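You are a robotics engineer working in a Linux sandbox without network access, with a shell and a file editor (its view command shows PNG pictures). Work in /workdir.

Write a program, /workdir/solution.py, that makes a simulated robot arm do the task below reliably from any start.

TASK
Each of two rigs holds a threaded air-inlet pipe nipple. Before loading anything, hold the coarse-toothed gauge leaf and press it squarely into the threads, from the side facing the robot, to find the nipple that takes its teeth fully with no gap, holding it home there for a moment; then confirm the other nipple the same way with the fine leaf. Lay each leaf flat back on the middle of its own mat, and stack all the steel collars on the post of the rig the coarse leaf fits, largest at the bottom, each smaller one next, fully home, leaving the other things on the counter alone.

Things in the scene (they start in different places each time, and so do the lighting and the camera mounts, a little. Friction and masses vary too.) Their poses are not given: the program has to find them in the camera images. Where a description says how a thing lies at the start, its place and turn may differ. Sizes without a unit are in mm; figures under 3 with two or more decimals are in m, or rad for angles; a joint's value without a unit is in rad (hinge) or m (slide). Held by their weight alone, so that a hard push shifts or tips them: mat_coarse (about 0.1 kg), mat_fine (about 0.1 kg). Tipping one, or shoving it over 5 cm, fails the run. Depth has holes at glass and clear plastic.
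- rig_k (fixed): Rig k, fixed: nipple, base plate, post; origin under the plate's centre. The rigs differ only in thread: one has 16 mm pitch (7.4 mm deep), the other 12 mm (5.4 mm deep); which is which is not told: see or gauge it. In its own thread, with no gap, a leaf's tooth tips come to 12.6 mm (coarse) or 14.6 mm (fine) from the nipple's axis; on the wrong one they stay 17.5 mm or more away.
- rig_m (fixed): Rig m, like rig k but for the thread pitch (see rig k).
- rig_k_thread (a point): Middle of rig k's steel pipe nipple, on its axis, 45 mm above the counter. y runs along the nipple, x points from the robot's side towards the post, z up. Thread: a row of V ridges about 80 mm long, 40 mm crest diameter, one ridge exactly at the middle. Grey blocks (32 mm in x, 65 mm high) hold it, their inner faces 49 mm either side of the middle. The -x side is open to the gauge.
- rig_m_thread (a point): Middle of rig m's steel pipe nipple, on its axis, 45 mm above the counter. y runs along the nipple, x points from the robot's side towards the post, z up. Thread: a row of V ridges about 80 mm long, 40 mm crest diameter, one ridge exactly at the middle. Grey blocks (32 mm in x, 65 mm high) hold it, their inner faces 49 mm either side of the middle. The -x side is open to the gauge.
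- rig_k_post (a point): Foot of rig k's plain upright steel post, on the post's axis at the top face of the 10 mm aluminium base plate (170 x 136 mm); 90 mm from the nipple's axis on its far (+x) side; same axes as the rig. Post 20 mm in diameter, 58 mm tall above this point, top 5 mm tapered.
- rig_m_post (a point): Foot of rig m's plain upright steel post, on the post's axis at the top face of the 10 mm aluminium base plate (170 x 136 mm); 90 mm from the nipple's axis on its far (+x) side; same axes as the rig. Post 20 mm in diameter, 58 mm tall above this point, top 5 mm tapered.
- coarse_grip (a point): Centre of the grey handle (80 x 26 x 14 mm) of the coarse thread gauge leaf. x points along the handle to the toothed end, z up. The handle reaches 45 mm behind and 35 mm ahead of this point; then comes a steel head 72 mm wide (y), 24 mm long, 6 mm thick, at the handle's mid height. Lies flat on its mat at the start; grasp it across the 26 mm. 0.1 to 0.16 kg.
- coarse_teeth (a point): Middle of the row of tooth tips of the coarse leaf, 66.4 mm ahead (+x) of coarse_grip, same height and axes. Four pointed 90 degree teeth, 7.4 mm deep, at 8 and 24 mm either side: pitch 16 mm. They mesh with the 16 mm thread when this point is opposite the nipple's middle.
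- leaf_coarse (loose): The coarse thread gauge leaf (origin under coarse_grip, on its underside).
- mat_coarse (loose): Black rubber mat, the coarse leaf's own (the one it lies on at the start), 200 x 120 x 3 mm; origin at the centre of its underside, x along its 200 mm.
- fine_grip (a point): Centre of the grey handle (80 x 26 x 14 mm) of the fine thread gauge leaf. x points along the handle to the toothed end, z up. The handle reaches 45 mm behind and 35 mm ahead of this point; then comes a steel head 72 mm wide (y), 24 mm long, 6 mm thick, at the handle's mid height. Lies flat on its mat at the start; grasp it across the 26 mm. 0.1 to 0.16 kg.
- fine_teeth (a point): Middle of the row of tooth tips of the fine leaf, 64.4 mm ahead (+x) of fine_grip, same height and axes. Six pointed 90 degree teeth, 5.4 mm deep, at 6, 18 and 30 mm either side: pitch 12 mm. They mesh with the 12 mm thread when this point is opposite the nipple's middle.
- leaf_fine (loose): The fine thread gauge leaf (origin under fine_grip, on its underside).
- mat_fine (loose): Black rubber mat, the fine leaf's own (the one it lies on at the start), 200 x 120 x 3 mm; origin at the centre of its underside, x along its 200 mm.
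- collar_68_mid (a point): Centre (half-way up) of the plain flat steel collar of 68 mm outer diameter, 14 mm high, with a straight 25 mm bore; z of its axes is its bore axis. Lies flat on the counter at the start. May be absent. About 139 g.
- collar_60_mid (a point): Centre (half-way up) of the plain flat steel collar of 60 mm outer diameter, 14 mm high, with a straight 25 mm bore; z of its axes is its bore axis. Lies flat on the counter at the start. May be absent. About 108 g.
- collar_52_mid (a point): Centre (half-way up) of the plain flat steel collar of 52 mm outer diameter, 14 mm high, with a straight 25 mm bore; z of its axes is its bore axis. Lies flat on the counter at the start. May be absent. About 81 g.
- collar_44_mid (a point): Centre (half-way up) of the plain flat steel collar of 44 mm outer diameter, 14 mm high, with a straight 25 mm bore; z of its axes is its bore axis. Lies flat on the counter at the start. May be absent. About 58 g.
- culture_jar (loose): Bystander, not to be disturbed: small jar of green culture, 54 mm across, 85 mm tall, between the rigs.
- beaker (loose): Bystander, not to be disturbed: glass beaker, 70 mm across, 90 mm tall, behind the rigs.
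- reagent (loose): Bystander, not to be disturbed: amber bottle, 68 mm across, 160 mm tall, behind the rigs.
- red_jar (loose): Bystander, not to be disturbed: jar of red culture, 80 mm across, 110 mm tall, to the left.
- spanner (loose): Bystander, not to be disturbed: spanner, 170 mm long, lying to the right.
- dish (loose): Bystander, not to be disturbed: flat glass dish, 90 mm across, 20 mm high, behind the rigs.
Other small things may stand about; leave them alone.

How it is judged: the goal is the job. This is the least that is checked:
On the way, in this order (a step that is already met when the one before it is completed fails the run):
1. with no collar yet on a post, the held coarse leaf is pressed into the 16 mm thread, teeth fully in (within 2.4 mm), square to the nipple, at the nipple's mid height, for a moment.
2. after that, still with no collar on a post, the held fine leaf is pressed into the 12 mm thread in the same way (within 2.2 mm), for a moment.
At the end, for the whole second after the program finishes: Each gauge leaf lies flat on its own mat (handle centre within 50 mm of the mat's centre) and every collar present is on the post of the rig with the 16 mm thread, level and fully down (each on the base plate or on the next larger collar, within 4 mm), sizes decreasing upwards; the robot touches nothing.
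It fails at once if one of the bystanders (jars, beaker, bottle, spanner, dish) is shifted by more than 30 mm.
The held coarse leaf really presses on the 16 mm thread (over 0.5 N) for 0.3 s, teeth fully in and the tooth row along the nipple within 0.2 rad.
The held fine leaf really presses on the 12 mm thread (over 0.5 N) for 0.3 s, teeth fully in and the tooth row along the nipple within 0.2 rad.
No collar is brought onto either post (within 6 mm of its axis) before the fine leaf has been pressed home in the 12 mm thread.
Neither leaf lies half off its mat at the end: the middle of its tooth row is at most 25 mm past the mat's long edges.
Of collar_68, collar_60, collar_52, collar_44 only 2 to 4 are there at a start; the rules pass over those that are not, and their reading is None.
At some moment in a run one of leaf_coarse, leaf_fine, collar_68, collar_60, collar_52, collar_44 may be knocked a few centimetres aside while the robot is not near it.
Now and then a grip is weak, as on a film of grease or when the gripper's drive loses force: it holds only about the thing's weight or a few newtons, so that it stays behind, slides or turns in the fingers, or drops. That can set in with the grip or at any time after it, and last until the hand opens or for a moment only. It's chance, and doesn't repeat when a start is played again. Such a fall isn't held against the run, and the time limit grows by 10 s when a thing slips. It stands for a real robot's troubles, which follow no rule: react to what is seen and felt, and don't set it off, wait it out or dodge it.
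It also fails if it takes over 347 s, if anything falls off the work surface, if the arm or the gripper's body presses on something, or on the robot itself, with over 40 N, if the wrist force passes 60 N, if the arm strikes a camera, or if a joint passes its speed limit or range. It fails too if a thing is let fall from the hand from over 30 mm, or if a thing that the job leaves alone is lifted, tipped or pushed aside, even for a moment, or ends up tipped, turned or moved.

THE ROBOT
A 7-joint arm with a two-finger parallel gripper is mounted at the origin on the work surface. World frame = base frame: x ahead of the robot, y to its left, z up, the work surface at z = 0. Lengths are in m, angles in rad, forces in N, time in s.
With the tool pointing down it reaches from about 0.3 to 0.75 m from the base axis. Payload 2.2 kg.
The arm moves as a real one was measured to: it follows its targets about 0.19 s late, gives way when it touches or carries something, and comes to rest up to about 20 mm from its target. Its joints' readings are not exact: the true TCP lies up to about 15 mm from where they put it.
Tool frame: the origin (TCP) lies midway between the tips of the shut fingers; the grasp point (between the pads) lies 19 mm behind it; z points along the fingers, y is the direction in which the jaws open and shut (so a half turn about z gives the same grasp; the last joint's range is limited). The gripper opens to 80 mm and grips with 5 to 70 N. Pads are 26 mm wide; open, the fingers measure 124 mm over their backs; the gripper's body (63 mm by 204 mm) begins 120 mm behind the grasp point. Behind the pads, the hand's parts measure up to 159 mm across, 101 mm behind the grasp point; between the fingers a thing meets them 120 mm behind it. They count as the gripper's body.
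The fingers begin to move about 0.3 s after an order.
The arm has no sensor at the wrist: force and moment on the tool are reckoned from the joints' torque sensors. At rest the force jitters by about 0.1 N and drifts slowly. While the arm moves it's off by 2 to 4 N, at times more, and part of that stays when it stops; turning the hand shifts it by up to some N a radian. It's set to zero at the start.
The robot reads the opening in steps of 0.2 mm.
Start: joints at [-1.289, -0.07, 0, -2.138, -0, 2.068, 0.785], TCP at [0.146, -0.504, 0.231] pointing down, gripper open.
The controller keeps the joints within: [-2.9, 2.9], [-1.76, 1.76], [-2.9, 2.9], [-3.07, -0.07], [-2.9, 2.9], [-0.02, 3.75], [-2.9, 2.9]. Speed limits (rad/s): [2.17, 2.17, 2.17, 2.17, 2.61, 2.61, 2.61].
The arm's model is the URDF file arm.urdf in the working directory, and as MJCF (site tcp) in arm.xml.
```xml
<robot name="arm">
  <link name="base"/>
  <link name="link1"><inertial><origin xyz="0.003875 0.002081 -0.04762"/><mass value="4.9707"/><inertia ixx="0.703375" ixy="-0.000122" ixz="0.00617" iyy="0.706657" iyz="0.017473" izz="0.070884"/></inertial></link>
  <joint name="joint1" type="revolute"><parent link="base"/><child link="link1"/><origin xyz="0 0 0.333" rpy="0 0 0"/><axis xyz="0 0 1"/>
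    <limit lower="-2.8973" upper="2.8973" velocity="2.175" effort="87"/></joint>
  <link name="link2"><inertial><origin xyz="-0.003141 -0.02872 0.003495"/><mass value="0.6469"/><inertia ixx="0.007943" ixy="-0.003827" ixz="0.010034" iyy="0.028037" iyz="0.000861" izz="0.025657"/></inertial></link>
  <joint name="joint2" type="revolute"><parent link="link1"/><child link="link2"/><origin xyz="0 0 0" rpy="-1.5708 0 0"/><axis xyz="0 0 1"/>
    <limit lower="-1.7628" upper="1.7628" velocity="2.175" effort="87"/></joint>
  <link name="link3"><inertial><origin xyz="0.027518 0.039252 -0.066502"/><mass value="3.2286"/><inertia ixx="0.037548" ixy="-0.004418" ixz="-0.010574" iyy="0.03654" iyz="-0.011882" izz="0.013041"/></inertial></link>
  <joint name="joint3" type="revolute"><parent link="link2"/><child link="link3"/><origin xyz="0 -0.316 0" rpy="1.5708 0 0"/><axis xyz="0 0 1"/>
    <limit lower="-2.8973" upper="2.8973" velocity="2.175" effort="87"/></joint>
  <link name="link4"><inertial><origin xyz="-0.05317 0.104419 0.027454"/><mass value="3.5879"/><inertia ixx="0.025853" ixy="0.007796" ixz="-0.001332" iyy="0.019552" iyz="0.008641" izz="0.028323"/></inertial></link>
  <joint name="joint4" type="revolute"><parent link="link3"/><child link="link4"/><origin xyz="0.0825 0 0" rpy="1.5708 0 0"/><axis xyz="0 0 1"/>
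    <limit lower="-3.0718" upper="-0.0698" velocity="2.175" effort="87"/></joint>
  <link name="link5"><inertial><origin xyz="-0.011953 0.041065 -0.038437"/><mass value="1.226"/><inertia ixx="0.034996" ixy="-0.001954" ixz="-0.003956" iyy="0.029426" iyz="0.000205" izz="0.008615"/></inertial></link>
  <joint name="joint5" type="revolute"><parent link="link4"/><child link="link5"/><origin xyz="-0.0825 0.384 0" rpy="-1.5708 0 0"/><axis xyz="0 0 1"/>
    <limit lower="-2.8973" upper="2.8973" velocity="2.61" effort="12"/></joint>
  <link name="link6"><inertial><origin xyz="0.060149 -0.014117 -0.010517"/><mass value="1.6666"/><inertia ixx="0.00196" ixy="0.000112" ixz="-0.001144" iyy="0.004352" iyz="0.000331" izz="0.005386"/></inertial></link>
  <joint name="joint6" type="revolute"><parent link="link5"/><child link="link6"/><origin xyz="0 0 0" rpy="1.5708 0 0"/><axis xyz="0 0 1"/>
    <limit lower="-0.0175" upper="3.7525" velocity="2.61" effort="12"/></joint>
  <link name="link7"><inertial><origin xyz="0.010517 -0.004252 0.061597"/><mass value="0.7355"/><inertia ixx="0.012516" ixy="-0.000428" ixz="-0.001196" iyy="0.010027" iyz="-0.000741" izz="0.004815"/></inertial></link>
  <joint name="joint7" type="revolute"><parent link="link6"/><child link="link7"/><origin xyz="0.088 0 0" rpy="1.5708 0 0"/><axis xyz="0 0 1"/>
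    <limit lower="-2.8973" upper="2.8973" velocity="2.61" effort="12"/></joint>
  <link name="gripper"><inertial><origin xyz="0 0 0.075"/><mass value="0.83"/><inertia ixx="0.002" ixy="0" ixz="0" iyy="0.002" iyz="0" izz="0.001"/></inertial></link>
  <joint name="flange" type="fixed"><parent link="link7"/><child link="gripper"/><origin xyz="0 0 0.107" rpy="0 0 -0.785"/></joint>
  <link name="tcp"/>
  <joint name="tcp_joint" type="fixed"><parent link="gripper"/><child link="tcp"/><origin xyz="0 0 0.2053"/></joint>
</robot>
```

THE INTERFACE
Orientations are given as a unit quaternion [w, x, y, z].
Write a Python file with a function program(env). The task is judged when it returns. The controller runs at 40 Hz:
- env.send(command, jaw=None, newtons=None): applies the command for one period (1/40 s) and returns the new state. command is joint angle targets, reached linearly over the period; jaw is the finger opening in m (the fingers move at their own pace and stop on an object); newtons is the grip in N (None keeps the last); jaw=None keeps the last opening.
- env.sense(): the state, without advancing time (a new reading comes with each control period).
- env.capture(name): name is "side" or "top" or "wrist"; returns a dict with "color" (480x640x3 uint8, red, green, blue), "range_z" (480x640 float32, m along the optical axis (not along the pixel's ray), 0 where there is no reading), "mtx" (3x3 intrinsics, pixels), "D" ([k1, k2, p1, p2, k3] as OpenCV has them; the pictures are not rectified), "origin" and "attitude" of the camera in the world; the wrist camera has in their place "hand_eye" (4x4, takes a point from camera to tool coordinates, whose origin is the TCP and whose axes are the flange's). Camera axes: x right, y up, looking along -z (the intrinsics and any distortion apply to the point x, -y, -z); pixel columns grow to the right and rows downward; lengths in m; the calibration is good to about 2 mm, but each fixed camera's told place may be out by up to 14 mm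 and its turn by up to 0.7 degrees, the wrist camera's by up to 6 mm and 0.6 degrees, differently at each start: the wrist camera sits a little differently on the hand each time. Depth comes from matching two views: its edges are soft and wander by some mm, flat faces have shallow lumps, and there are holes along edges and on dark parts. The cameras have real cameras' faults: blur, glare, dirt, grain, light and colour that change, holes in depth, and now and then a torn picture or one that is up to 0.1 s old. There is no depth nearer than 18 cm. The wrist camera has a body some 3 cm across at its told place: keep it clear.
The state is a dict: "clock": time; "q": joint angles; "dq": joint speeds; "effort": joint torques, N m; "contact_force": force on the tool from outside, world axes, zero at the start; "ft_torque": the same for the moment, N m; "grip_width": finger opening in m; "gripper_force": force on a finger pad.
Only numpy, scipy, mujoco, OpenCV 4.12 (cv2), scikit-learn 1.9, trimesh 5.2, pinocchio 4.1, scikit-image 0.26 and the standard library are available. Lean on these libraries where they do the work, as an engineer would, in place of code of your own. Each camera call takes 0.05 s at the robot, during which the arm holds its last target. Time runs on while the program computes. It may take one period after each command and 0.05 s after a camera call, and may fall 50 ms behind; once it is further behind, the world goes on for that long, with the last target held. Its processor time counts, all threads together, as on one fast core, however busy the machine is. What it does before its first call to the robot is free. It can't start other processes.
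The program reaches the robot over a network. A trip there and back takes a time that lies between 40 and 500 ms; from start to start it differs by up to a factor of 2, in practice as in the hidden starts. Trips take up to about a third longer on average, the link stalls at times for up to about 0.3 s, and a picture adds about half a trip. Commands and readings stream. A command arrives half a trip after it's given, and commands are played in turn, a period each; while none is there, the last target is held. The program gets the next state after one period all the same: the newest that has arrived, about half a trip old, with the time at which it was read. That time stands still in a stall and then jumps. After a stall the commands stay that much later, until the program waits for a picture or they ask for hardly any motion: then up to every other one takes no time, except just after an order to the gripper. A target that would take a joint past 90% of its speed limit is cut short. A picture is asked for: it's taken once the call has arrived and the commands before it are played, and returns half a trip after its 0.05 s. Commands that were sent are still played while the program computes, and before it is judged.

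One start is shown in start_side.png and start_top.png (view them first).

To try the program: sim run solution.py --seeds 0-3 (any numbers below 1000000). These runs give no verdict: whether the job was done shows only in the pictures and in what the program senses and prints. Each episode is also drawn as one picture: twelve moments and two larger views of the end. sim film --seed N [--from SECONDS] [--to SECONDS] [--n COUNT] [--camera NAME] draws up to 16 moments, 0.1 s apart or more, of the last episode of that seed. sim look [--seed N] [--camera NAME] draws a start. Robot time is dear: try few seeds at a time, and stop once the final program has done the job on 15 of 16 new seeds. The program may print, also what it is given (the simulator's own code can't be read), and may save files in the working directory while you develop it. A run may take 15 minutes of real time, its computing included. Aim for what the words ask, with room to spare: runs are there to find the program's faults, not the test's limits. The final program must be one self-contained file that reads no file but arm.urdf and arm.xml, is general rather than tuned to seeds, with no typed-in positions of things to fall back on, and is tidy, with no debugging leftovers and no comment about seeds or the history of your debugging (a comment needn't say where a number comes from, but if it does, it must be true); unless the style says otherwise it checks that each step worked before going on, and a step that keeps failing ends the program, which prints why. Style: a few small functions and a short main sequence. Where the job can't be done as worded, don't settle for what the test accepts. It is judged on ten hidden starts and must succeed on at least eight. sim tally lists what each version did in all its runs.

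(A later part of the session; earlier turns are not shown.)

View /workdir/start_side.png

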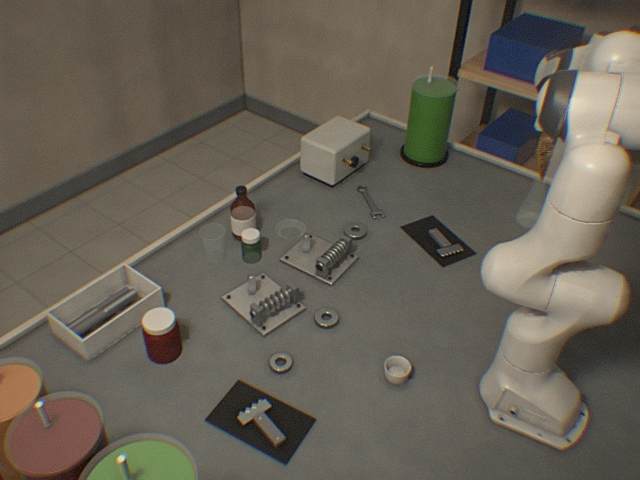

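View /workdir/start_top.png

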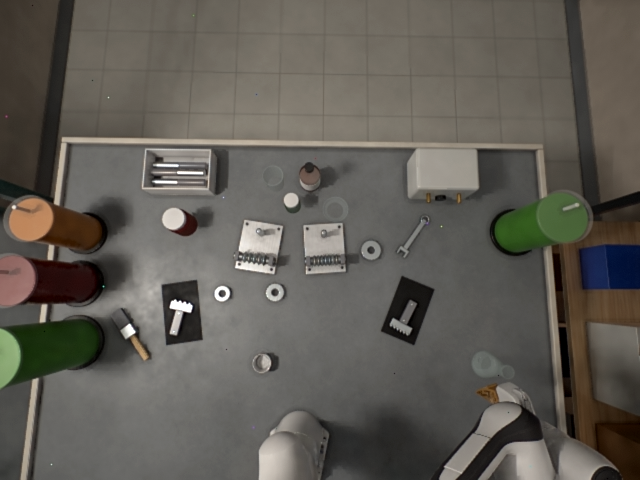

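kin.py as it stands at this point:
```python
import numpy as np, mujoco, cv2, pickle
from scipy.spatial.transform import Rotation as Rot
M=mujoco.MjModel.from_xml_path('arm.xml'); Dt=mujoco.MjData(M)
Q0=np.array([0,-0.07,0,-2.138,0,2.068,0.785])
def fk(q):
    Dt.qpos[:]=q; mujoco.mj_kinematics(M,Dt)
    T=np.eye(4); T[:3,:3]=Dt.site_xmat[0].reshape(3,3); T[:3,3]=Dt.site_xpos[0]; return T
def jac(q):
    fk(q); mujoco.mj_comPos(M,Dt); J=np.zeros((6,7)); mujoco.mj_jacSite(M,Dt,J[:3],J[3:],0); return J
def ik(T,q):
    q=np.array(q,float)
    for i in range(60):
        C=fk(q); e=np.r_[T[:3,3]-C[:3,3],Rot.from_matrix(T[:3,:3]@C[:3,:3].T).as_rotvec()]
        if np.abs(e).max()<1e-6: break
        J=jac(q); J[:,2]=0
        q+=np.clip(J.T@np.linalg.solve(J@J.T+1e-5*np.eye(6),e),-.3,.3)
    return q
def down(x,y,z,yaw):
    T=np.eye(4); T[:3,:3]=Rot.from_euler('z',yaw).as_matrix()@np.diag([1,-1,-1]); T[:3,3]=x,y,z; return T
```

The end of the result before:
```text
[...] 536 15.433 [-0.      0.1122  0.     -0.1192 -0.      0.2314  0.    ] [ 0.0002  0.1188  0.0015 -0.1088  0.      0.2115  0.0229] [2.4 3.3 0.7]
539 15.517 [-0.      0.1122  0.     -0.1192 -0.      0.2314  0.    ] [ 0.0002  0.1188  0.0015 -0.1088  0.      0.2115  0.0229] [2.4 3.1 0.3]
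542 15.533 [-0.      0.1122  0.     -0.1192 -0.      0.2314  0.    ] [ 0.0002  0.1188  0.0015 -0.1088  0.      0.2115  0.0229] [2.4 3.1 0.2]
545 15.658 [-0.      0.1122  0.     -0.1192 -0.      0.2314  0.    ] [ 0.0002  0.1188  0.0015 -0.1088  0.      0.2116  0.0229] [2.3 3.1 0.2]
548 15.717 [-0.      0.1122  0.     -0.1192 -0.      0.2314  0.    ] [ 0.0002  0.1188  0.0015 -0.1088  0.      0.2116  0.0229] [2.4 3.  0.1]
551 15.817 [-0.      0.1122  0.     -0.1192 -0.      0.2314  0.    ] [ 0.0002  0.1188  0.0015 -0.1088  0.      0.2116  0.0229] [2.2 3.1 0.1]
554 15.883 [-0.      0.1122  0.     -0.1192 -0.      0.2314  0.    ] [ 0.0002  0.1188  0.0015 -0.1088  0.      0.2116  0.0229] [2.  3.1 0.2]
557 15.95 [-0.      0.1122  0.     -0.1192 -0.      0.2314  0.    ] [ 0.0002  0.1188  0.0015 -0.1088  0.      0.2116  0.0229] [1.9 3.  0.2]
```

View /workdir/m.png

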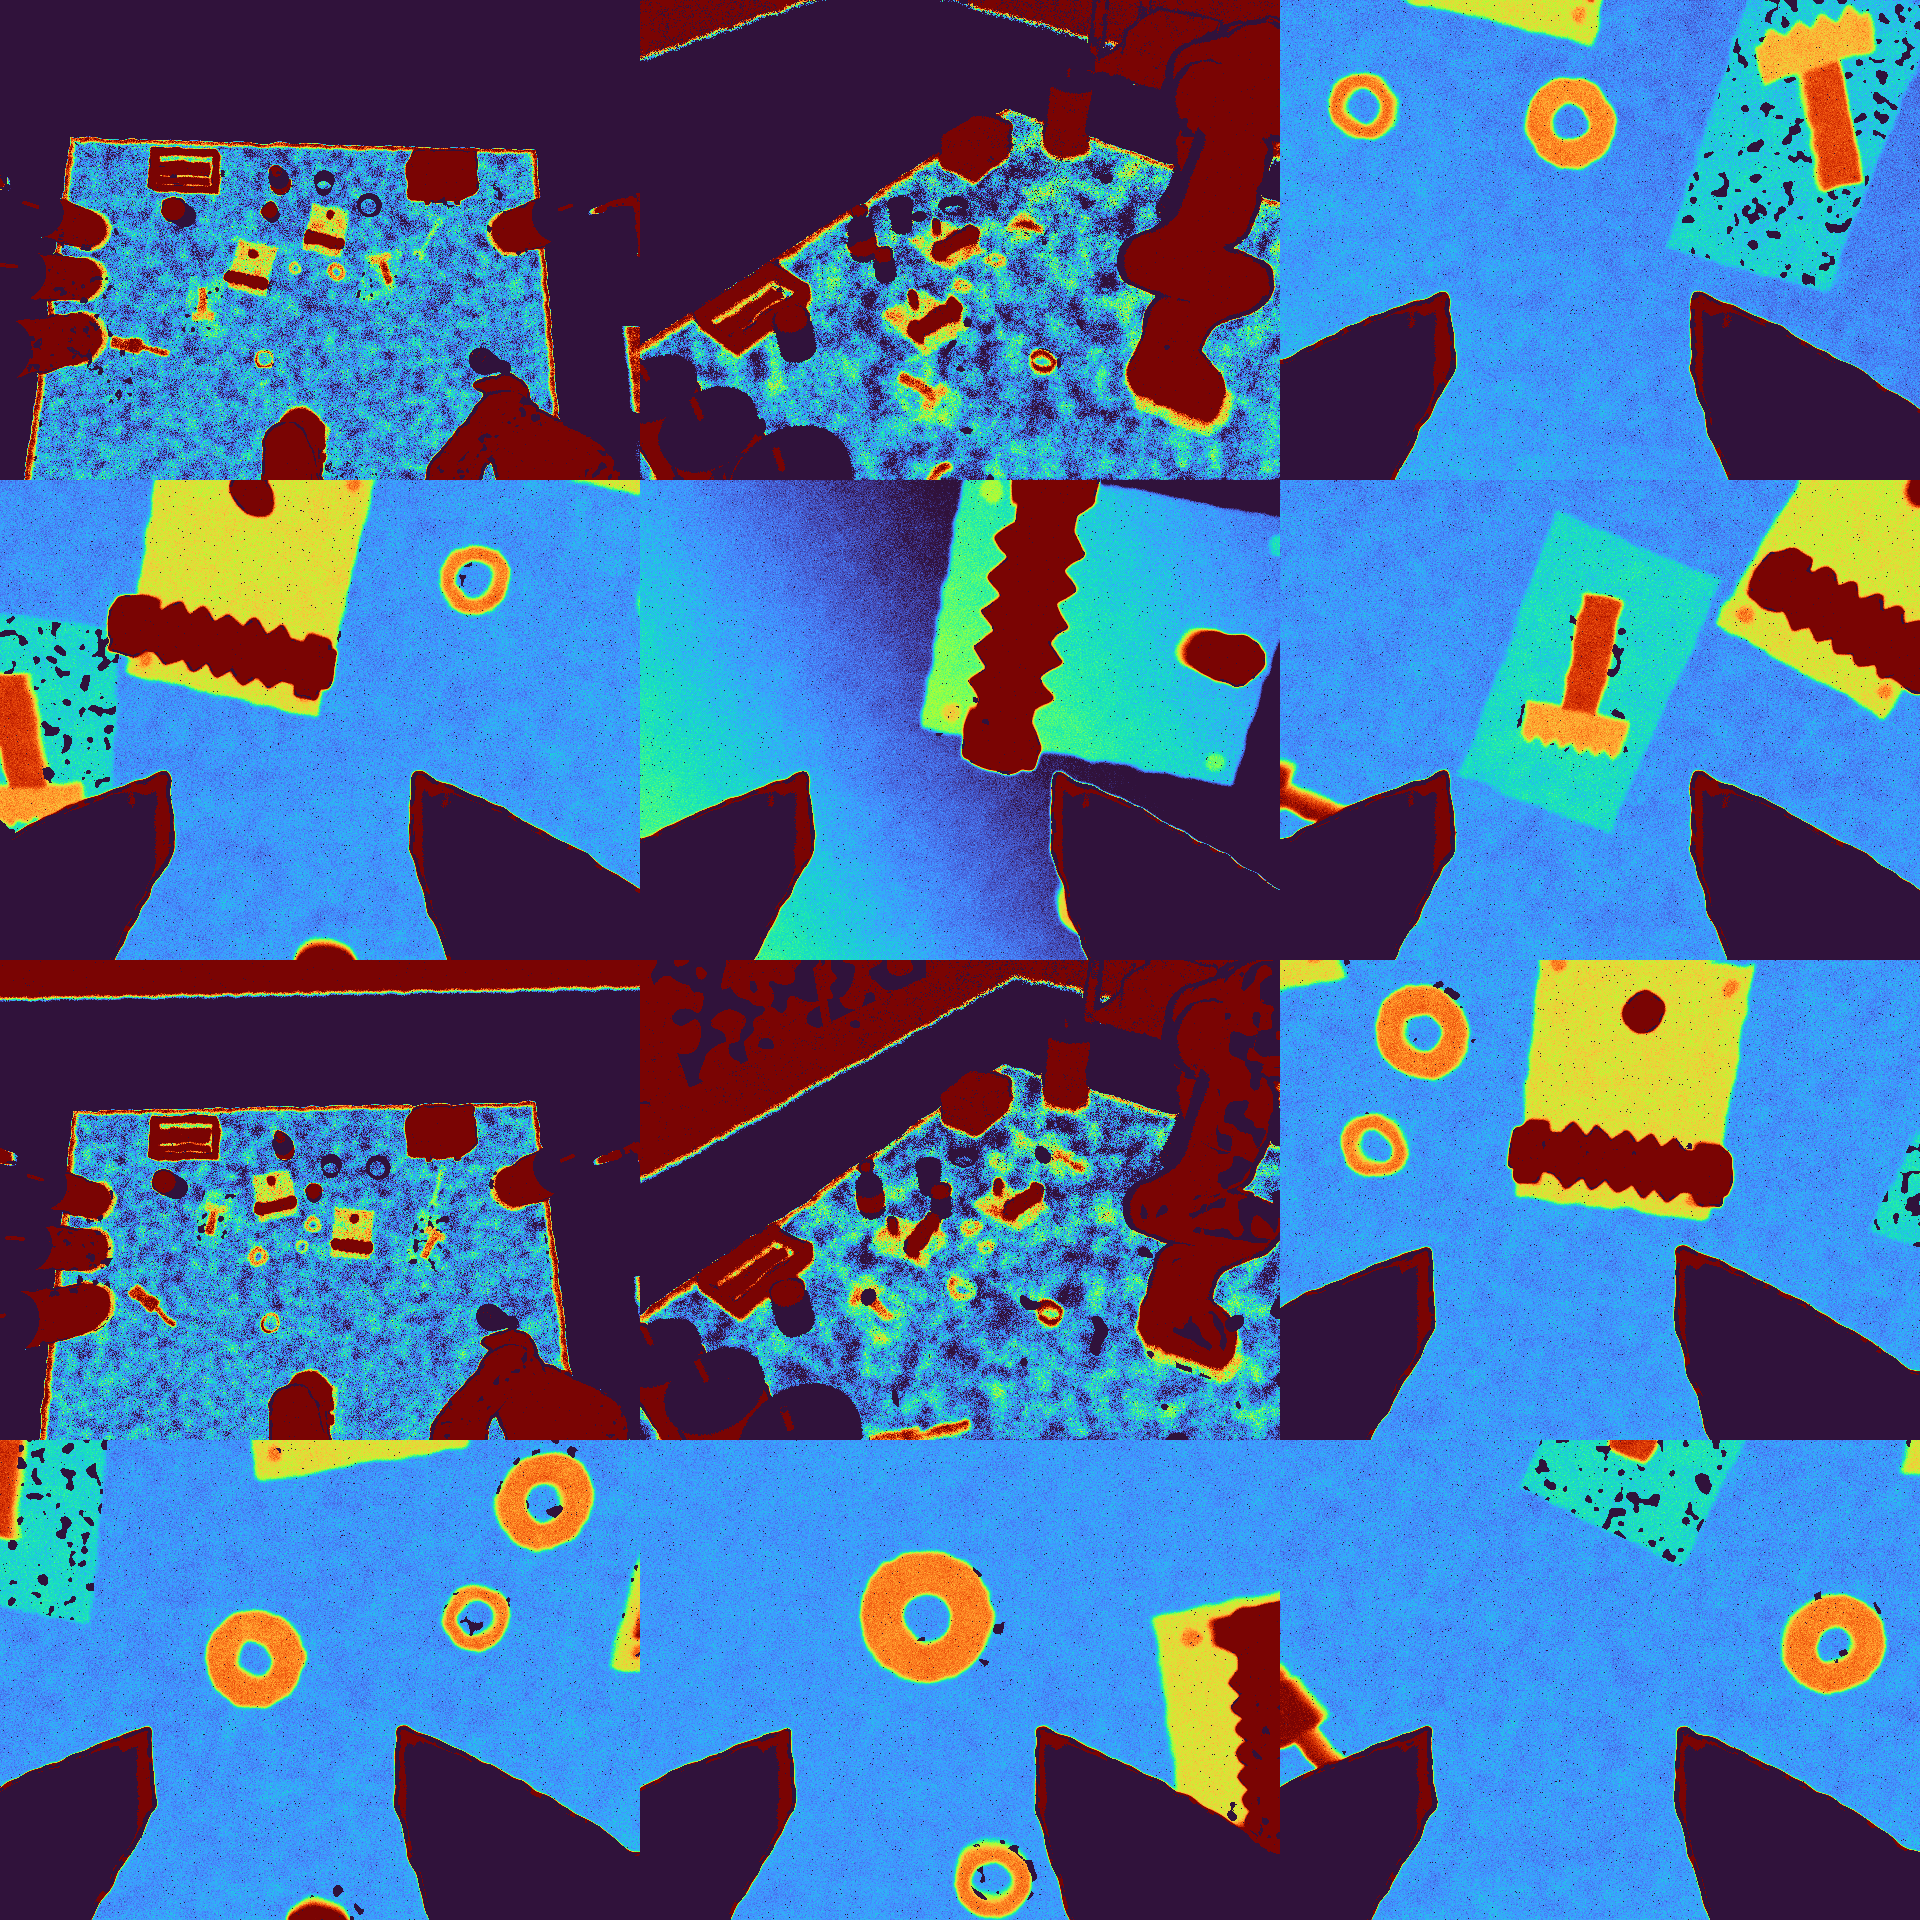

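```bash
cd /workdir; cat > v3.py <<'E'
from kin import *
import glob
from scipy.optimize import least_squares
np.set_printoptions(precision=3,suppress=True,linewidth=170)
for f in sorted(glob.glob('d/probe_*.pkl')):
    log,pics=pickle.load(open(f,'rb'))
    idx=[299]+[299+140*k for k in range(1,11)]
    for kx in(400,750):
      print(kx)
      for a,i in zip([199]+idx,idx):
        qc,s=log[i]; J=jac(s['q']); K=np.diag([40,30,50,25,35,25,10.])+J.T@np.diag([kx]*3+[15]*3)@J
        Dt.qvel[:]=0; mujoco.mj_forward(M,Dt)
        print(np.sign(np.round(s['q']-log[a][1]['q'],3)),K@(qc-s['q']), s['effort']-Dt.qfrc_bias)
E
python v3.py
```

```text
400
[ 0. -1.  0.  1.  0. -1.  0.] [ 0.024 -1.364  0.018  1.104  0.009 -1.063  0.002] [-0.186 -2.827 -0.214  2.029 -0.047 -0.734  0.143]
[ 1.  1.  1. -1.  0.  1. -1.] [ 0.132 -0.821  0.058  0.509 -0.218  1.036 -0.547] [ 0.627 -0.727  0.539 -0.398 -0.062  0.562 -0.497]
[ 0.  1.  0. -1.  0.  1.  0.] [ 0.124 -0.781  0.043  0.56  -0.281  1.031 -0.546] [ 0.067 -0.254 -0.001  0.043 -0.281  0.73  -0.649]
[ 1. -1.  0.  0.  0. -1.  1.] [ 0.298 -1.593 -0.018  0.003  0.305 -1.312  0.49 ] [-0.182 -2.67  -0.516  1.34   0.059 -0.569  0.462]
[ 0.  1.  0. -1.  0.  1.  0.] [ 0.282 -0.642 -0.031  0.588  0.307  1.07   0.49 ] [-0.014  0.211 -0.331 -0.758  0.268  0.536  0.514]
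[ 1. -1.  0.  1.  0. -1.  1.] [ 0.132 -2.005 -0.139  1.465  0.277 -1.013  0.535] [ 1.229 -2.463  1.003  2.109  0.205 -0.644  0.569]
[ 0.  1.  0. -1.  0.  1.  0.] [ 0.127 -0.698 -0.141  0.655  0.293  1.122  0.524] [ 0.056  0.471 -0.242 -0.53   0.246  0.69   0.424]
[ 1.  0.  0.  0.  0.  1. -1.] [ 0.484 -0.658  0.306  0.585 -0.199  1.061 -0.545] [ 0.071 -0.363 -0.131  0.427 -0.216  0.827 -0.547]
[ 0.  0.  0. -1.  0.  0.  1.] [-0.144 -0.766 -0.31   0.761  0.235  1.134  0.521] [-0.233 -0.207 -0.411 -0.753  0.2    0.62   0.525]
[ 1.  0.  0.  1.  0. -1. -1.] [ 0.259 -0.854  0.16   1.725 -0.187 -0.73  -0.542] [-0.269 -1.771 -0.387  2.635 -0.281 -0.633 -0.553]
[ 0.  1.  0. -1.  0.  1.  0.] [ 0.251 -0.665  0.149  0.593 -0.252  1.124 -0.542] [-0.471  0.193 -0.532 -0.545 -0.215  0.696 -0.63 ]
750
[ 0. -1.  0.  1.  0. -1.  0.] [ 0.04  -2.606  0.033  1.844  0.017 -1.223  0.002] [-0.186 -2.827 -0.214  2.029 -0.047 -0.734  0.143]
[ 1.  1.  1. -1.  0.  1. -1.] [-0.027 -1.074 -0.098  0.983 -0.294  1.301 -0.547] [ 0.627 -0.727  0.539 -0.398 -0.062  0.562 -0.497]
[ 0.  1.  0. -1.  0.  1.  0.] [-0.041 -1.08  -0.126  1.068 -0.334  1.292 -0.546] [ 0.067 -0.254 -0.001  0.043 -0.281  0.73  -0.649]
[ 1. -1.  0.  0.  0. -1.  1.] [ 0.607 -2.51   0.268  0.13   0.458 -1.837  0.49 ] [-0.182 -2.67  -0.516  1.34   0.059 -0.569  0.462]
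[ 0.  1.  0. -1.  0.  1.  0.] [ 0.577 -0.858  0.248  1.091  0.416  1.36   0.49 ] [-0.014  0.211 -0.331 -0.758  0.268  0.536  0.514]
[ 1. -1.  0.  1.  0. -1.  1.] [ 0.358 -3.489  0.07   2.535  0.388 -1.089  0.535] [ 1.229 -2.463  1.003  2.109  0.205 -0.644  0.569]
[ 0.  1.  0. -1.  0.  1.  0.] [ 0.344 -0.946  0.065  1.208  0.373  1.435  0.524] [ 0.056  0.471 -0.242 -0.53   0.246  0.69   0.424]
[ 1.  0.  0.  0.  0.  1. -1.] [ 0.539 -0.881  0.358  1.088 -0.178  1.347 -0.545] [ 0.071 -0.363 -0.131  0.427 -0.216  0.827 -0.547]
[ 0.  0.  0. -1.  0.  0.  1.] [-0.08  -1.073 -0.25   1.389  0.259  1.475  0.521] [-0.233 -0.207 -0.411 -0.753  0.2    0.62   0.525]
[ 1.  0.  0.  1.  0. -1. -1.] [ 0.184 -1.97   0.086  2.797 -0.221 -0.481 -0.542] [-0.269 -1.771 -0.387  2.635 -0.281 -0.633 -0.553]
[ 0.  1.  0. -1.  0.  1.  0.] [ 0.169 -0.902  0.065  1.109 -0.279  1.42  -0.542] [-0.471  0.193 -0.532 -0.545 -0.215  0.696 -0.63 ]
400
[ 0. -1.  0.  1.  0. -1.  0.] [ 0.024 -1.364  0.017  1.104  0.009 -1.063  0.002] [-0.264 -1.027 -0.319  1.274 -0.003 -0.696  0.036]
[ 1.  1.  1. -1.  0.  1. -1.] [ 0.133 -0.817  0.068  0.51  -0.217  1.037 -0.547] [-1.306 -0.513 -1.403 -0.164 -0.257  0.68  -0.332]
[ 0.  1.  0. -1.  0.  1.  0.] [ 0.125 -0.779  0.055  0.56  -0.279  1.032 -0.546] [-1.929 -0.494 -2.003 -0.092 -0.147  0.697 -0.245]
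[ 1. -1.  0.  0.  0. -1.  1.] [ 0.297 -1.594 -0.01   0.005  0.306 -1.311  0.49 ] [-0.925 -2.681 -1.254  0.605  0.096 -0.826  0.673]
[ 0.  1.  0. -1.  0.  1.  0.] [ 0.282 -0.643 -0.021  0.589  0.308  1.071  0.49 ] [-3.57   0.765 -3.845 -1.33   0.306  0.288  1.061]
[ 1. -1.  0.  1.  0. -1.  1.] [ 0.192 -1.997 -0.089  1.484  0.296 -1.008  0.535] [-1.192 -3.233 -1.482  1.569  0.106 -1.004  0.85 ]
[ 0.  1.  0. -1.  0.  1.  0.] [ 0.187 -0.691 -0.091  0.654  0.307  1.123  0.524] [-2.925  0.1   -3.188 -1.57   0.36   0.172  1.055]
[ 1.  0.  0.  0.  0.  1. -1.] [ 0.476 -0.651  0.312  0.585 -0.199  1.062 -0.546] [-3.115 -0.247 -3.267 -0.185 -0.277  0.684 -0.194]
[ 0.  0.  0. -1.  0.  0.  1.] [-0.154 -0.759 -0.308  0.762  0.234  1.136  0.521] [-0.821 -0.489 -0.976 -0.772  0.277  0.419  0.696]
[ 1.  0.  0.  1.  0. -1. -1.] [ 0.258 -0.847  0.168  1.725 -0.186 -0.729 -0.542] [-2.402 -0.55  -2.568  0.442 -0.207 -1.349 -0.061]
[ 0.  1.  0. -1.  0.  1.  0.] [ 0.251 -0.854  0.158  0.658 -0.251  1.113 -0.542] [-1.638  0.097 -1.715 -2.035 -0.009  0.006 -0.132]
750
[ 0. -1.  0.  1.  0. -1.  0.] [ 0.04  -2.606  0.033  1.844  0.017 -1.223  0.002] [-0.264 -1.027 -0.319  1.274 -0.003 -0.696  0.036]
[ 1.  1.  1. -1.  0.  1. -1.] [-0.023 -1.067 -0.084  0.983 -0.291  1.303 -0.547] [-1.306 -0.513 -1.403 -0.164 -0.257  0.68  -0.332]
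[ 0.  1.  0. -1.  0.  1.  0.] [-0.036 -1.077 -0.11   1.068 -0.331  1.292 -0.546] [-1.929 -0.494 -2.003 -0.092 -0.147  0.697 -0.245]
[ 1. -1.  0.  0.  0. -1.  1.] [ 0.608 -2.512  0.279  0.134  0.459 -1.836  0.49 ] [-0.925 -2.681 -1.254  0.605  0.096 -0.826  0.673]
[ 0.  1.  0. -1.  0.  1.  0.] [ 0.579 -0.859  0.26   1.092  0.418  1.361  0.49 ] [-3.57   0.765 -3.845 -1.33   0.306  0.288  1.061]
[ 1. -1.  0.  1.  0. -1.  1.] [ 0.457 -3.483  0.155  2.566  0.427 -1.075  0.535] [-1.192 -3.233 -1.482  1.569  0.106 -1.004  0.85 ]
[ 0.  1.  0. -1.  0.  1.  0.] [ 0.442 -0.935  0.15   1.206  0.401  1.436  0.524] [-2.925  0.1   -3.188 -1.57   0.36   0.172  1.055]
[ 1.  0.  0.  0.  0.  1. -1.] [ 0.53  -0.871  0.362  1.087 -0.18   1.348 -0.546] [-3.115 -0.247 -3.267 -0.185 -0.277  0.684 -0.194]
[ 0.  0.  0. -1.  0.  0.  1.] [-0.093 -1.063 -0.25   1.389  0.256  1.478  0.521] [-0.821 -0.489 -0.976 -0.772  0.277  0.419  0.696]
[ 1.  0.  0.  1.  0. -1. -1.] [ 0.184 -1.959  0.096  2.797 -0.22  -0.479 -0.542] [-2.402 -0.55  -2.568  0.442 -0.207 -1.349 -0.061]
[ 0.  1.  0. -1.  0.  1.  0.] [ 0.171 -1.198  0.076  1.239 -0.277  1.41  -0.542] [-1.638  0.097 -1.715 -2.035 -0.009  0.006 -0.132]
```

```bash
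cd /workdir; cat kin.py > probe2.py; cat >> probe2.py <<'E'
def program(env):
    log=[]
    s=env.sense(); qc=np.array(s['q'])
    def send(q,**k):
        s=env.send(q,**k); log.append((q.copy(),s)); return s
    def goq(q1,dur,hold=.8,**k):
        nonlocal qc
        n=int(dur*40)
        for i in range(1,n+1):
            u=i/n; send(qc+(q1-qc)*(10*u**3-15*u**4+6*u**5),**k)
        qc=q1
        for i in range(int(hold*40)): s=send(qc,**k)
        print(len(log),np.round(s['q']-qc,4),np.round(s['contact_force'],1))
    goq(ik(down(.146,-.504,.32,-1.289),qc),1)
    for p in [(.42,0,.2,0),(.65,.1,.25,0)]:
        q0=ik(down(*p),qc); goq(q0,2.5)
        for j in range(7):
            for d in (.07,-.07):
                q=q0.copy(); q[j]+=d; goq(q,.7,.7)
            goq(q0,.6,.7)
        for sg in(1,-1):
            goq(q0+sg*.06,.7); goq(q0,.7)
    pickle.dump(log,open('d/id.pkl','wb'))
E
sim run probe2.py --seeds 3
```

```text
seed 3: ran (79.15 s)
  peaks (forces smoothed over 0.04 s; joint_speed as a share of its limit): {'wrist_N': 1.71, 'joint_speed': 0.44}
  printed:
    72 [-0.0002  0.0032 -0.     -0.0162  0.      0.0293 -0.0002] [-0.8 -1.7 -2.4]
    204 [-0.0073  0.0303  0.0075  0.0225  0.     -0.0179  0.    ] [-2.6 -1.3 -0.6]
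    260 [-0.0069  0.0303  0.0073  0.0225  0.     -0.0179  0.    ] [-1.5  0.5 -1.1]
    316 [ 0.0146  0.0303 -0.0123  0.0224  0.     -0.0174  0.    ] [-1.9  0.3 -2.8]
    368 [ 0.0041  0.0303 -0.0077  0.0223  0.     -0.0174  0.    ] [-2.4 -0.  -2.2]
    424 [ 0.0041  0.0031 -0.0077  0.0017  0.     -0.0142  0.    ] [-2.  -1.7 -1.1]
    480 [ 0.0041  0.0181 -0.0077  0.0094  0.      0.0001  0.    ] [-2.  -0.4 -3.4]
    532 [ 0.0041  0.003  -0.0077 -0.0047  0.      0.0001  0.    ] [-0.9 -0.8 -2.4]
    588 [ 0.0057  0.003  -0.0102 -0.0047  0.      0.0001  0.    ] [-2.  -1.7 -2.5]
    644 [ 0.0057  0.003  -0.0051 -0.0047  0.      0.0001  0.    ] [-1.1 -1.5 -1.3]
    696 [ 0.0063  0.003  -0.0103 -0.0047  0.      0.0001  0.    ] [-1.5  0.3 -0.3]
    752 [ 0.0063  0.003  -0.0103 -0.0097  0.      0.0001  0.    ] [-0.  -1.2 -3.3]
    808 [ 0.0063  0.0114 -0.0103  0.0034  0.      0.0001  0.    ] [-0.3  0.  -0.9]
    860 [ 0.0063  0.0114 -0.0103 -0.0044  0.      0.001   0.    ] [-2.6 -1.8 -1.6]
    916 [ 0.0063  0.0114 -0.0103 -0.0044 -0.0173  0.001   0.    ] [-2.1 -1.7 -1.5]
    972 [ 0.0063  0.0114 -0.0103 -0.0044  0.0154  0.001   0.    ] [-2.4  0.8 -0.9]
    1024 [ 0.0063  0.0114 -0.0103 -0.0044 -0.0171  0.001   0.    ] [-1.7 -0.6 -1.7]
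    1080 [ 0.0063  0.0114 -0.0103 -0.0043 -0.0171 -0.0054  0.    ] [-1.8 -0.7 -2.7]
    1136 [ 0.0063  0.0114 -0.0103 -0.0043 -0.0169  0.0252  0.    ] [-1.1 -1.5 -1.5]
    1188 [ 0.0063  0.0114 -0.0103 -0.0043 -0.0169 -0.0051  0.    ] [-2.8 -0.7 -1.9]
    1244 [ 0.0063  0.0114 -0.0103 -0.0043 -0.0142 -0.0051 -0.0184] [-2.9 -0.5 -2.1]
    1300 [ 0.0063  0.0114 -0.0103 -0.0043 -0.0142 -0.0051  0.0248] [-2.6 -0.1 -3.3]
    1352 [ 0.0063  0.0114 -0.0103 -0.0043 -0.0139 -0.0051 -0.0185] [-2.6 -1.4 -3.4]
    1412 [ 0.0052 -0.0105 -0.0091 -0.0172 -0.0139 -0.0068 -0.0179] [-2.1 -1.9 -2. ]
    1472 [ 0.0138  0.0318 -0.0083  0.012   0.0125  0.0222  0.0193] [-0.8  0.5 -1.8]
    1532 [ 0.0141  0.0309 -0.0081  0.011   0.0128  0.0218  0.0212] [-1.7 -1.2 -1.7]
    1592 [ 0.0046 -0.0117 -0.0098 -0.0175 -0.0142 -0.0063 -0.0177] [-1.8 -0.6 -0.2]
    1724 [ 0.0042 -0.0128 -0.0089 -0.0354 -0.0121  0.0343 -0.0213] [-2.6 -0.5 -2.9]
    1780 [ 0.0083 -0.0127 -0.0078 -0.0353 -0.0108  0.0343 -0.0156] [-2.1 -1.8 -2.1]
    1836 [ 0.0065 -0.0118 -0.011  -0.0344 -0.0108  0.0342 -0.012 ] [-1.7  0.2 -2.5]
    1888 [ 0.0095 -0.0118 -0.0078 -0.0344 -0.0108  0.0341 -0.012 ] [-0.6 -1.1 -2.6]
    1944 [ 0.0095 -0.006  -0.0078 -0.0271 -0.0108  0.0299 -0.012 ] [-1.8  1.4 -1.2]
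    2000 [ 0.0095  0.0085 -0.0078  0.0026 -0.0108  0.016  -0.012 ] [-0.8 -1.6 -1.7]
    2052 [ 0.0095  0.0083 -0.0078 -0.0072 -0.0108  0.0151 -0.012 ] [-1.2 -1.1 -0.6]
    2108 [ 0.0108  0.0083 -0.0121 -0.0072 -0.0108  0.0151 -0.012 ] [-2.8 -1.7 -2. ]
    2164 [ 0.0026  0.0083 -0.0057 -0.0072 -0.0108  0.0151 -0.012 ] [-2.6 -0.6 -0.8]
    2216 [ 0.0114  0.0083 -0.0115 -0.0072 -0.0108  0.0151 -0.012 ] [-1.3 -2.  -1.4]
    2272 [ 0.0114  0.0078 -0.0115 -0.0092 -0.0108  0.0151 -0.012 ] [-0.7 -1.2 -3.8]
    2328 [ 0.0114  0.0181 -0.0115  0.0096 -0.0108  0.0105 -0.012 ] [-1.2 -1.3 -0.3]
    2380 [ 0.0114  0.0095 -0.0115 -0.0061 -0.0108  0.0105 -0.012 ] [-1.3 -1.1 -3.7]
    2436 [ 0.0114  0.0095 -0.0115 -0.0061 -0.0146  0.0105 -0.012 ] [-1.7 -2.9 -1.3]
    2492 [ 0.0114  0.0095 -0.0115 -0.0061  0.0171  0.0105 -0.012 ] [-1.3 -0.2 -1.8]
    2544 [ 0.0114  0.0095 -0.0115 -0.0061 -0.0144  0.0105 -0.012 ] [-1.9 -1.9 -0.2]
    2600 [ 0.0114  0.0095 -0.0115 -0.003  -0.0143 -0.0068 -0.012 ] [-3.2 -1.4 -1.3]
    2656 [ 0.0114  0.0095 -0.0115 -0.003  -0.0143  0.0237 -0.012 ] [-1.  -1.  -1.4]
    2708 [ 0.0114  0.0095 -0.0115 -0.003  -0.0143 -0.0067 -0.012 ] [-2.7 -1.9 -2.1]
    2764 [ 0.0114  0.0095 -0.0115 -0.003  -0.0139 -0.0066 -0.0183] [-1.8 -0.7 -2.5]
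    2820 [ 0.0114  0.0095 -0.0115 -0.003  -0.0139 -0.0066  0.0249] [-1.6 -1.4 -2.5]
    2872 [ 0.0114  0.0095 -0.0115 -0.003  -0.0138 -0.0065 -0.0183] [-3.3 -1.3 -2.3]
    2932 [ 0.0125 -0.0113 -0.0106 -0.0241 -0.0149 -0.0027 -0.0152] [-2.3 -2.4 -2.7]
    2992 [ 0.0054  0.0324 -0.0095  0.0263  0.0153  0.0152  0.0142] [-0.  -1.7 -0.5]
    3052 [ 0.0051  0.0312 -0.0105  0.0244  0.0162  0.014   0.0148] [-1.4 -0.8 -1.2]
    3112 [ 0.0126 -0.011  -0.0094 -0.0235 -0.0151 -0.0032 -0.0138] [-3.1 -3.  -2.6]
seed 3 drawn, picture: /workdir/pics/film_3_3.png
1 run
```

```bash
cd /workdir; cat > v4.py <<'E'
from kin import *
import glob
from scipy.optimize import least_squares
np.set_printoptions(precision=3,suppress=True,linewidth=170)
rows=[]
logs=[pickle.load(open('d/id.pkl','rb'))]+[pickle.load(open(f,'rb'))[0] for f in glob.glob('d/probe_*.pkl')]
for log in logs:
    C=np.array([l[0] for l in log]); Q=np.array([l[1]['q'] for l in log])
    mv=np.abs(np.diff(C,axis=0)).max(1)>1e-9
    for i in range(30,len(mv)):
        if (mv[i] and not mv[i-1]):
            n=1
            while i-n>0 and not mv[i-n]: n+=1
            d=Q[i]-Q[i-n+6]   # motion in the tail
            J=jac(Q[i]); Dt.qvel[:]=0; mujoco.mj_forward(M,Dt)
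            for j in range(7):
                if abs(d[j])>.0015: rows.append((j,np.sign(d[j]),C[i]-Q[i],J.copy(),Dt.qfrc_bias[j]))
print(len(rows))
def res(p,show=False):
    kq=np.r_[p[:6],10]; r=[]
    for j,s,e,J,g in rows:
        K=np.diag(kq)+J.T@np.diag([p[6]]*3+[p[7]]*3)@J
        r.append((K[j]@e-s*(p[8+j]+p[22]*abs(g))-p[15+j]-p[23]*g)/K[j,j]**.5)
    return np.array(r)/np.sqrt(10+p[7])*5
p0=np.r_[40,30,50,25,35,25,400,15,[.5]*7,[0]*7,0,0]
o=least_squares(res,p0); p=o.x; print(p[:8],p[8:15],p[15:22],p[22:])
J_=np.array([r[0] for r in rows])
for j in range(7): print(j,o.fun[J_==j])
E
python v4.py
```

```text
156
[ 0.     0.    37.427  0.    25.114  0.     0.     0.   ] [0.    0.    0.051 0.    0.377 0.    0.2  ] [ 0.    -0.     0.345  0.     0.004 -0.    -0.01 ] [-0.  0.]
0 [-0. -0. -0. -0.  0. -0. -0.  0.  0.  0.  0.  0.  0.  0. -0. -0. -0.  0.  0. -0.  0.  0. -0.]
1 [-0. -0.  0.  0. -0. -0.  0.  0. -0.  0. -0.  0. -0. -0. -0. -0. -0. -0.  0. -0. -0. -0.  0. -0. -0.]
2 [-0.003 -0.027 -0.003 -0.014  0.004  0.002 -0.007  0.004  0.015 -0.021  0.009 -0.     0.016  0.025]
3 [-0.  0.  0.  0.  0.  0. -0. -0.  0. -0. -0. -0. -0.  0. -0.  0. -0. -0. -0.  0. -0. -0.  0. -0.]
4 [ 0.016 -0.004  0.015 -0.01   0.019  0.017 -0.008 -0.005 -0.018 -0.006 -0.002 -0.003 -0.011]
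5 [ 0. -0. -0. -0.  0. -0.  0.  0.  0.  0.  0.  0. -0.  0. -0. -0.  0.  0.  0. -0. -0.  0.  0. -0.  0.  0. -0. -0.  0. -0.  0. -0.  0.]
6 [-0.004 -0.019 -0.003 -0.006  0.009 -0.001 -0.007 -0.018 -0.004 -0.02  -0.004 -0.019  0.034  0.031 -0.01   0.02  -0.002  0.011 -0.006 -0.009  0.022 -0.002  0.011 -0.006]
/workdir/v4.py:23: RuntimeWarning: invalid value encountered in scalar power
  r.append((K[j]@e-s*(p[8+j]+p[22]*abs(g))-p[15+j]-p[23]*g)/K[j,j]**.5)
```

```bash
cd /workdir; sed -i 's|/K\[j,j\]\*\*.5)|/K[j,j])|; s|return np.array(r)/np.sqrt(10+p\[7\])\*5|return np.r_[np.array(r)*1000, .0*(p[7]-15)]|; s|o.fun\[J_==j\]|o.fun[:-1][J_==j].round(1)|' v4.py; python v4.py
```

```text
156
[ 29.636  36.413 916.981  66.975 139.874  86.206 596.565  29.493] [0.405 0.375 1.531 1.984 3.174 2.815 0.838] [-0.193 -1.134  8.681  0.655  0.053 -0.31  -0.005] [-0.001  0.03 ]
0 [ 0.6  0.4 -2.1  0.1  0.2 -3.3 -3.4  0.7 -0.3  7.2 -1.2  6.5  0.3 -1.3  1.8  1.9  0.6 -0.3 -1.5  0.7 -0.3 -1.1  1.4]
1 [ 1.6 -4.5  0.1  2.1 -0.4 -1.8  0.3  1.6 -1.2  1.9  0.1  5.4 -3.6 -2.1 -2.9 -1.  -1.7 -1.6  3.8  1.6  0.1 -3.3  3.8  1.6  0.1]
2 [-0.4 -2.6 -0.5 -1.6 -0.  -0.1 -1.   1.6  1.7 -0.2  0.9 -0.1  1.3  2. ]
3 [-4.2  2.5  1.7  4.3  0.4  4.8 -2.3 -2.1  4.4  1.6  0.2 -0.5 -1.4  1.6 -1.6  6.1 -5.2 -4.9 -4.2  3.6 -2.3 -4.1  3.6 -0. ]
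4 [ 0.8  0.1  0.3 -0.9  0.3 -0.1 -0.9  0.7 -1.8  0.1 -0.   1.1  0.4]
5 [-0.2 -1.  -0.2 -0.4 -0.1 -1.1  1.1 -0.6 -0.5  0.5  1.4  3.1 -1.  -0.7 -1.6 -0.2 -1.1 -0.3 -0.2  0.2  0.2 -0.9 -0.7  1.2  1.5 -0.2  0.2  0.3 -0.9  0.6 -0.7  1.2  1.5]
6 [ 0.8  0.1  0.8  0.1  0.9  0.2 -0.9 -1.9  0.9  0.1  0.9  0.2  0.8  0.  -0.3 -0.1 -0.6 -0.4 -0.2 -0.3 -0.2 -0.6 -0.4 -0.2]
```

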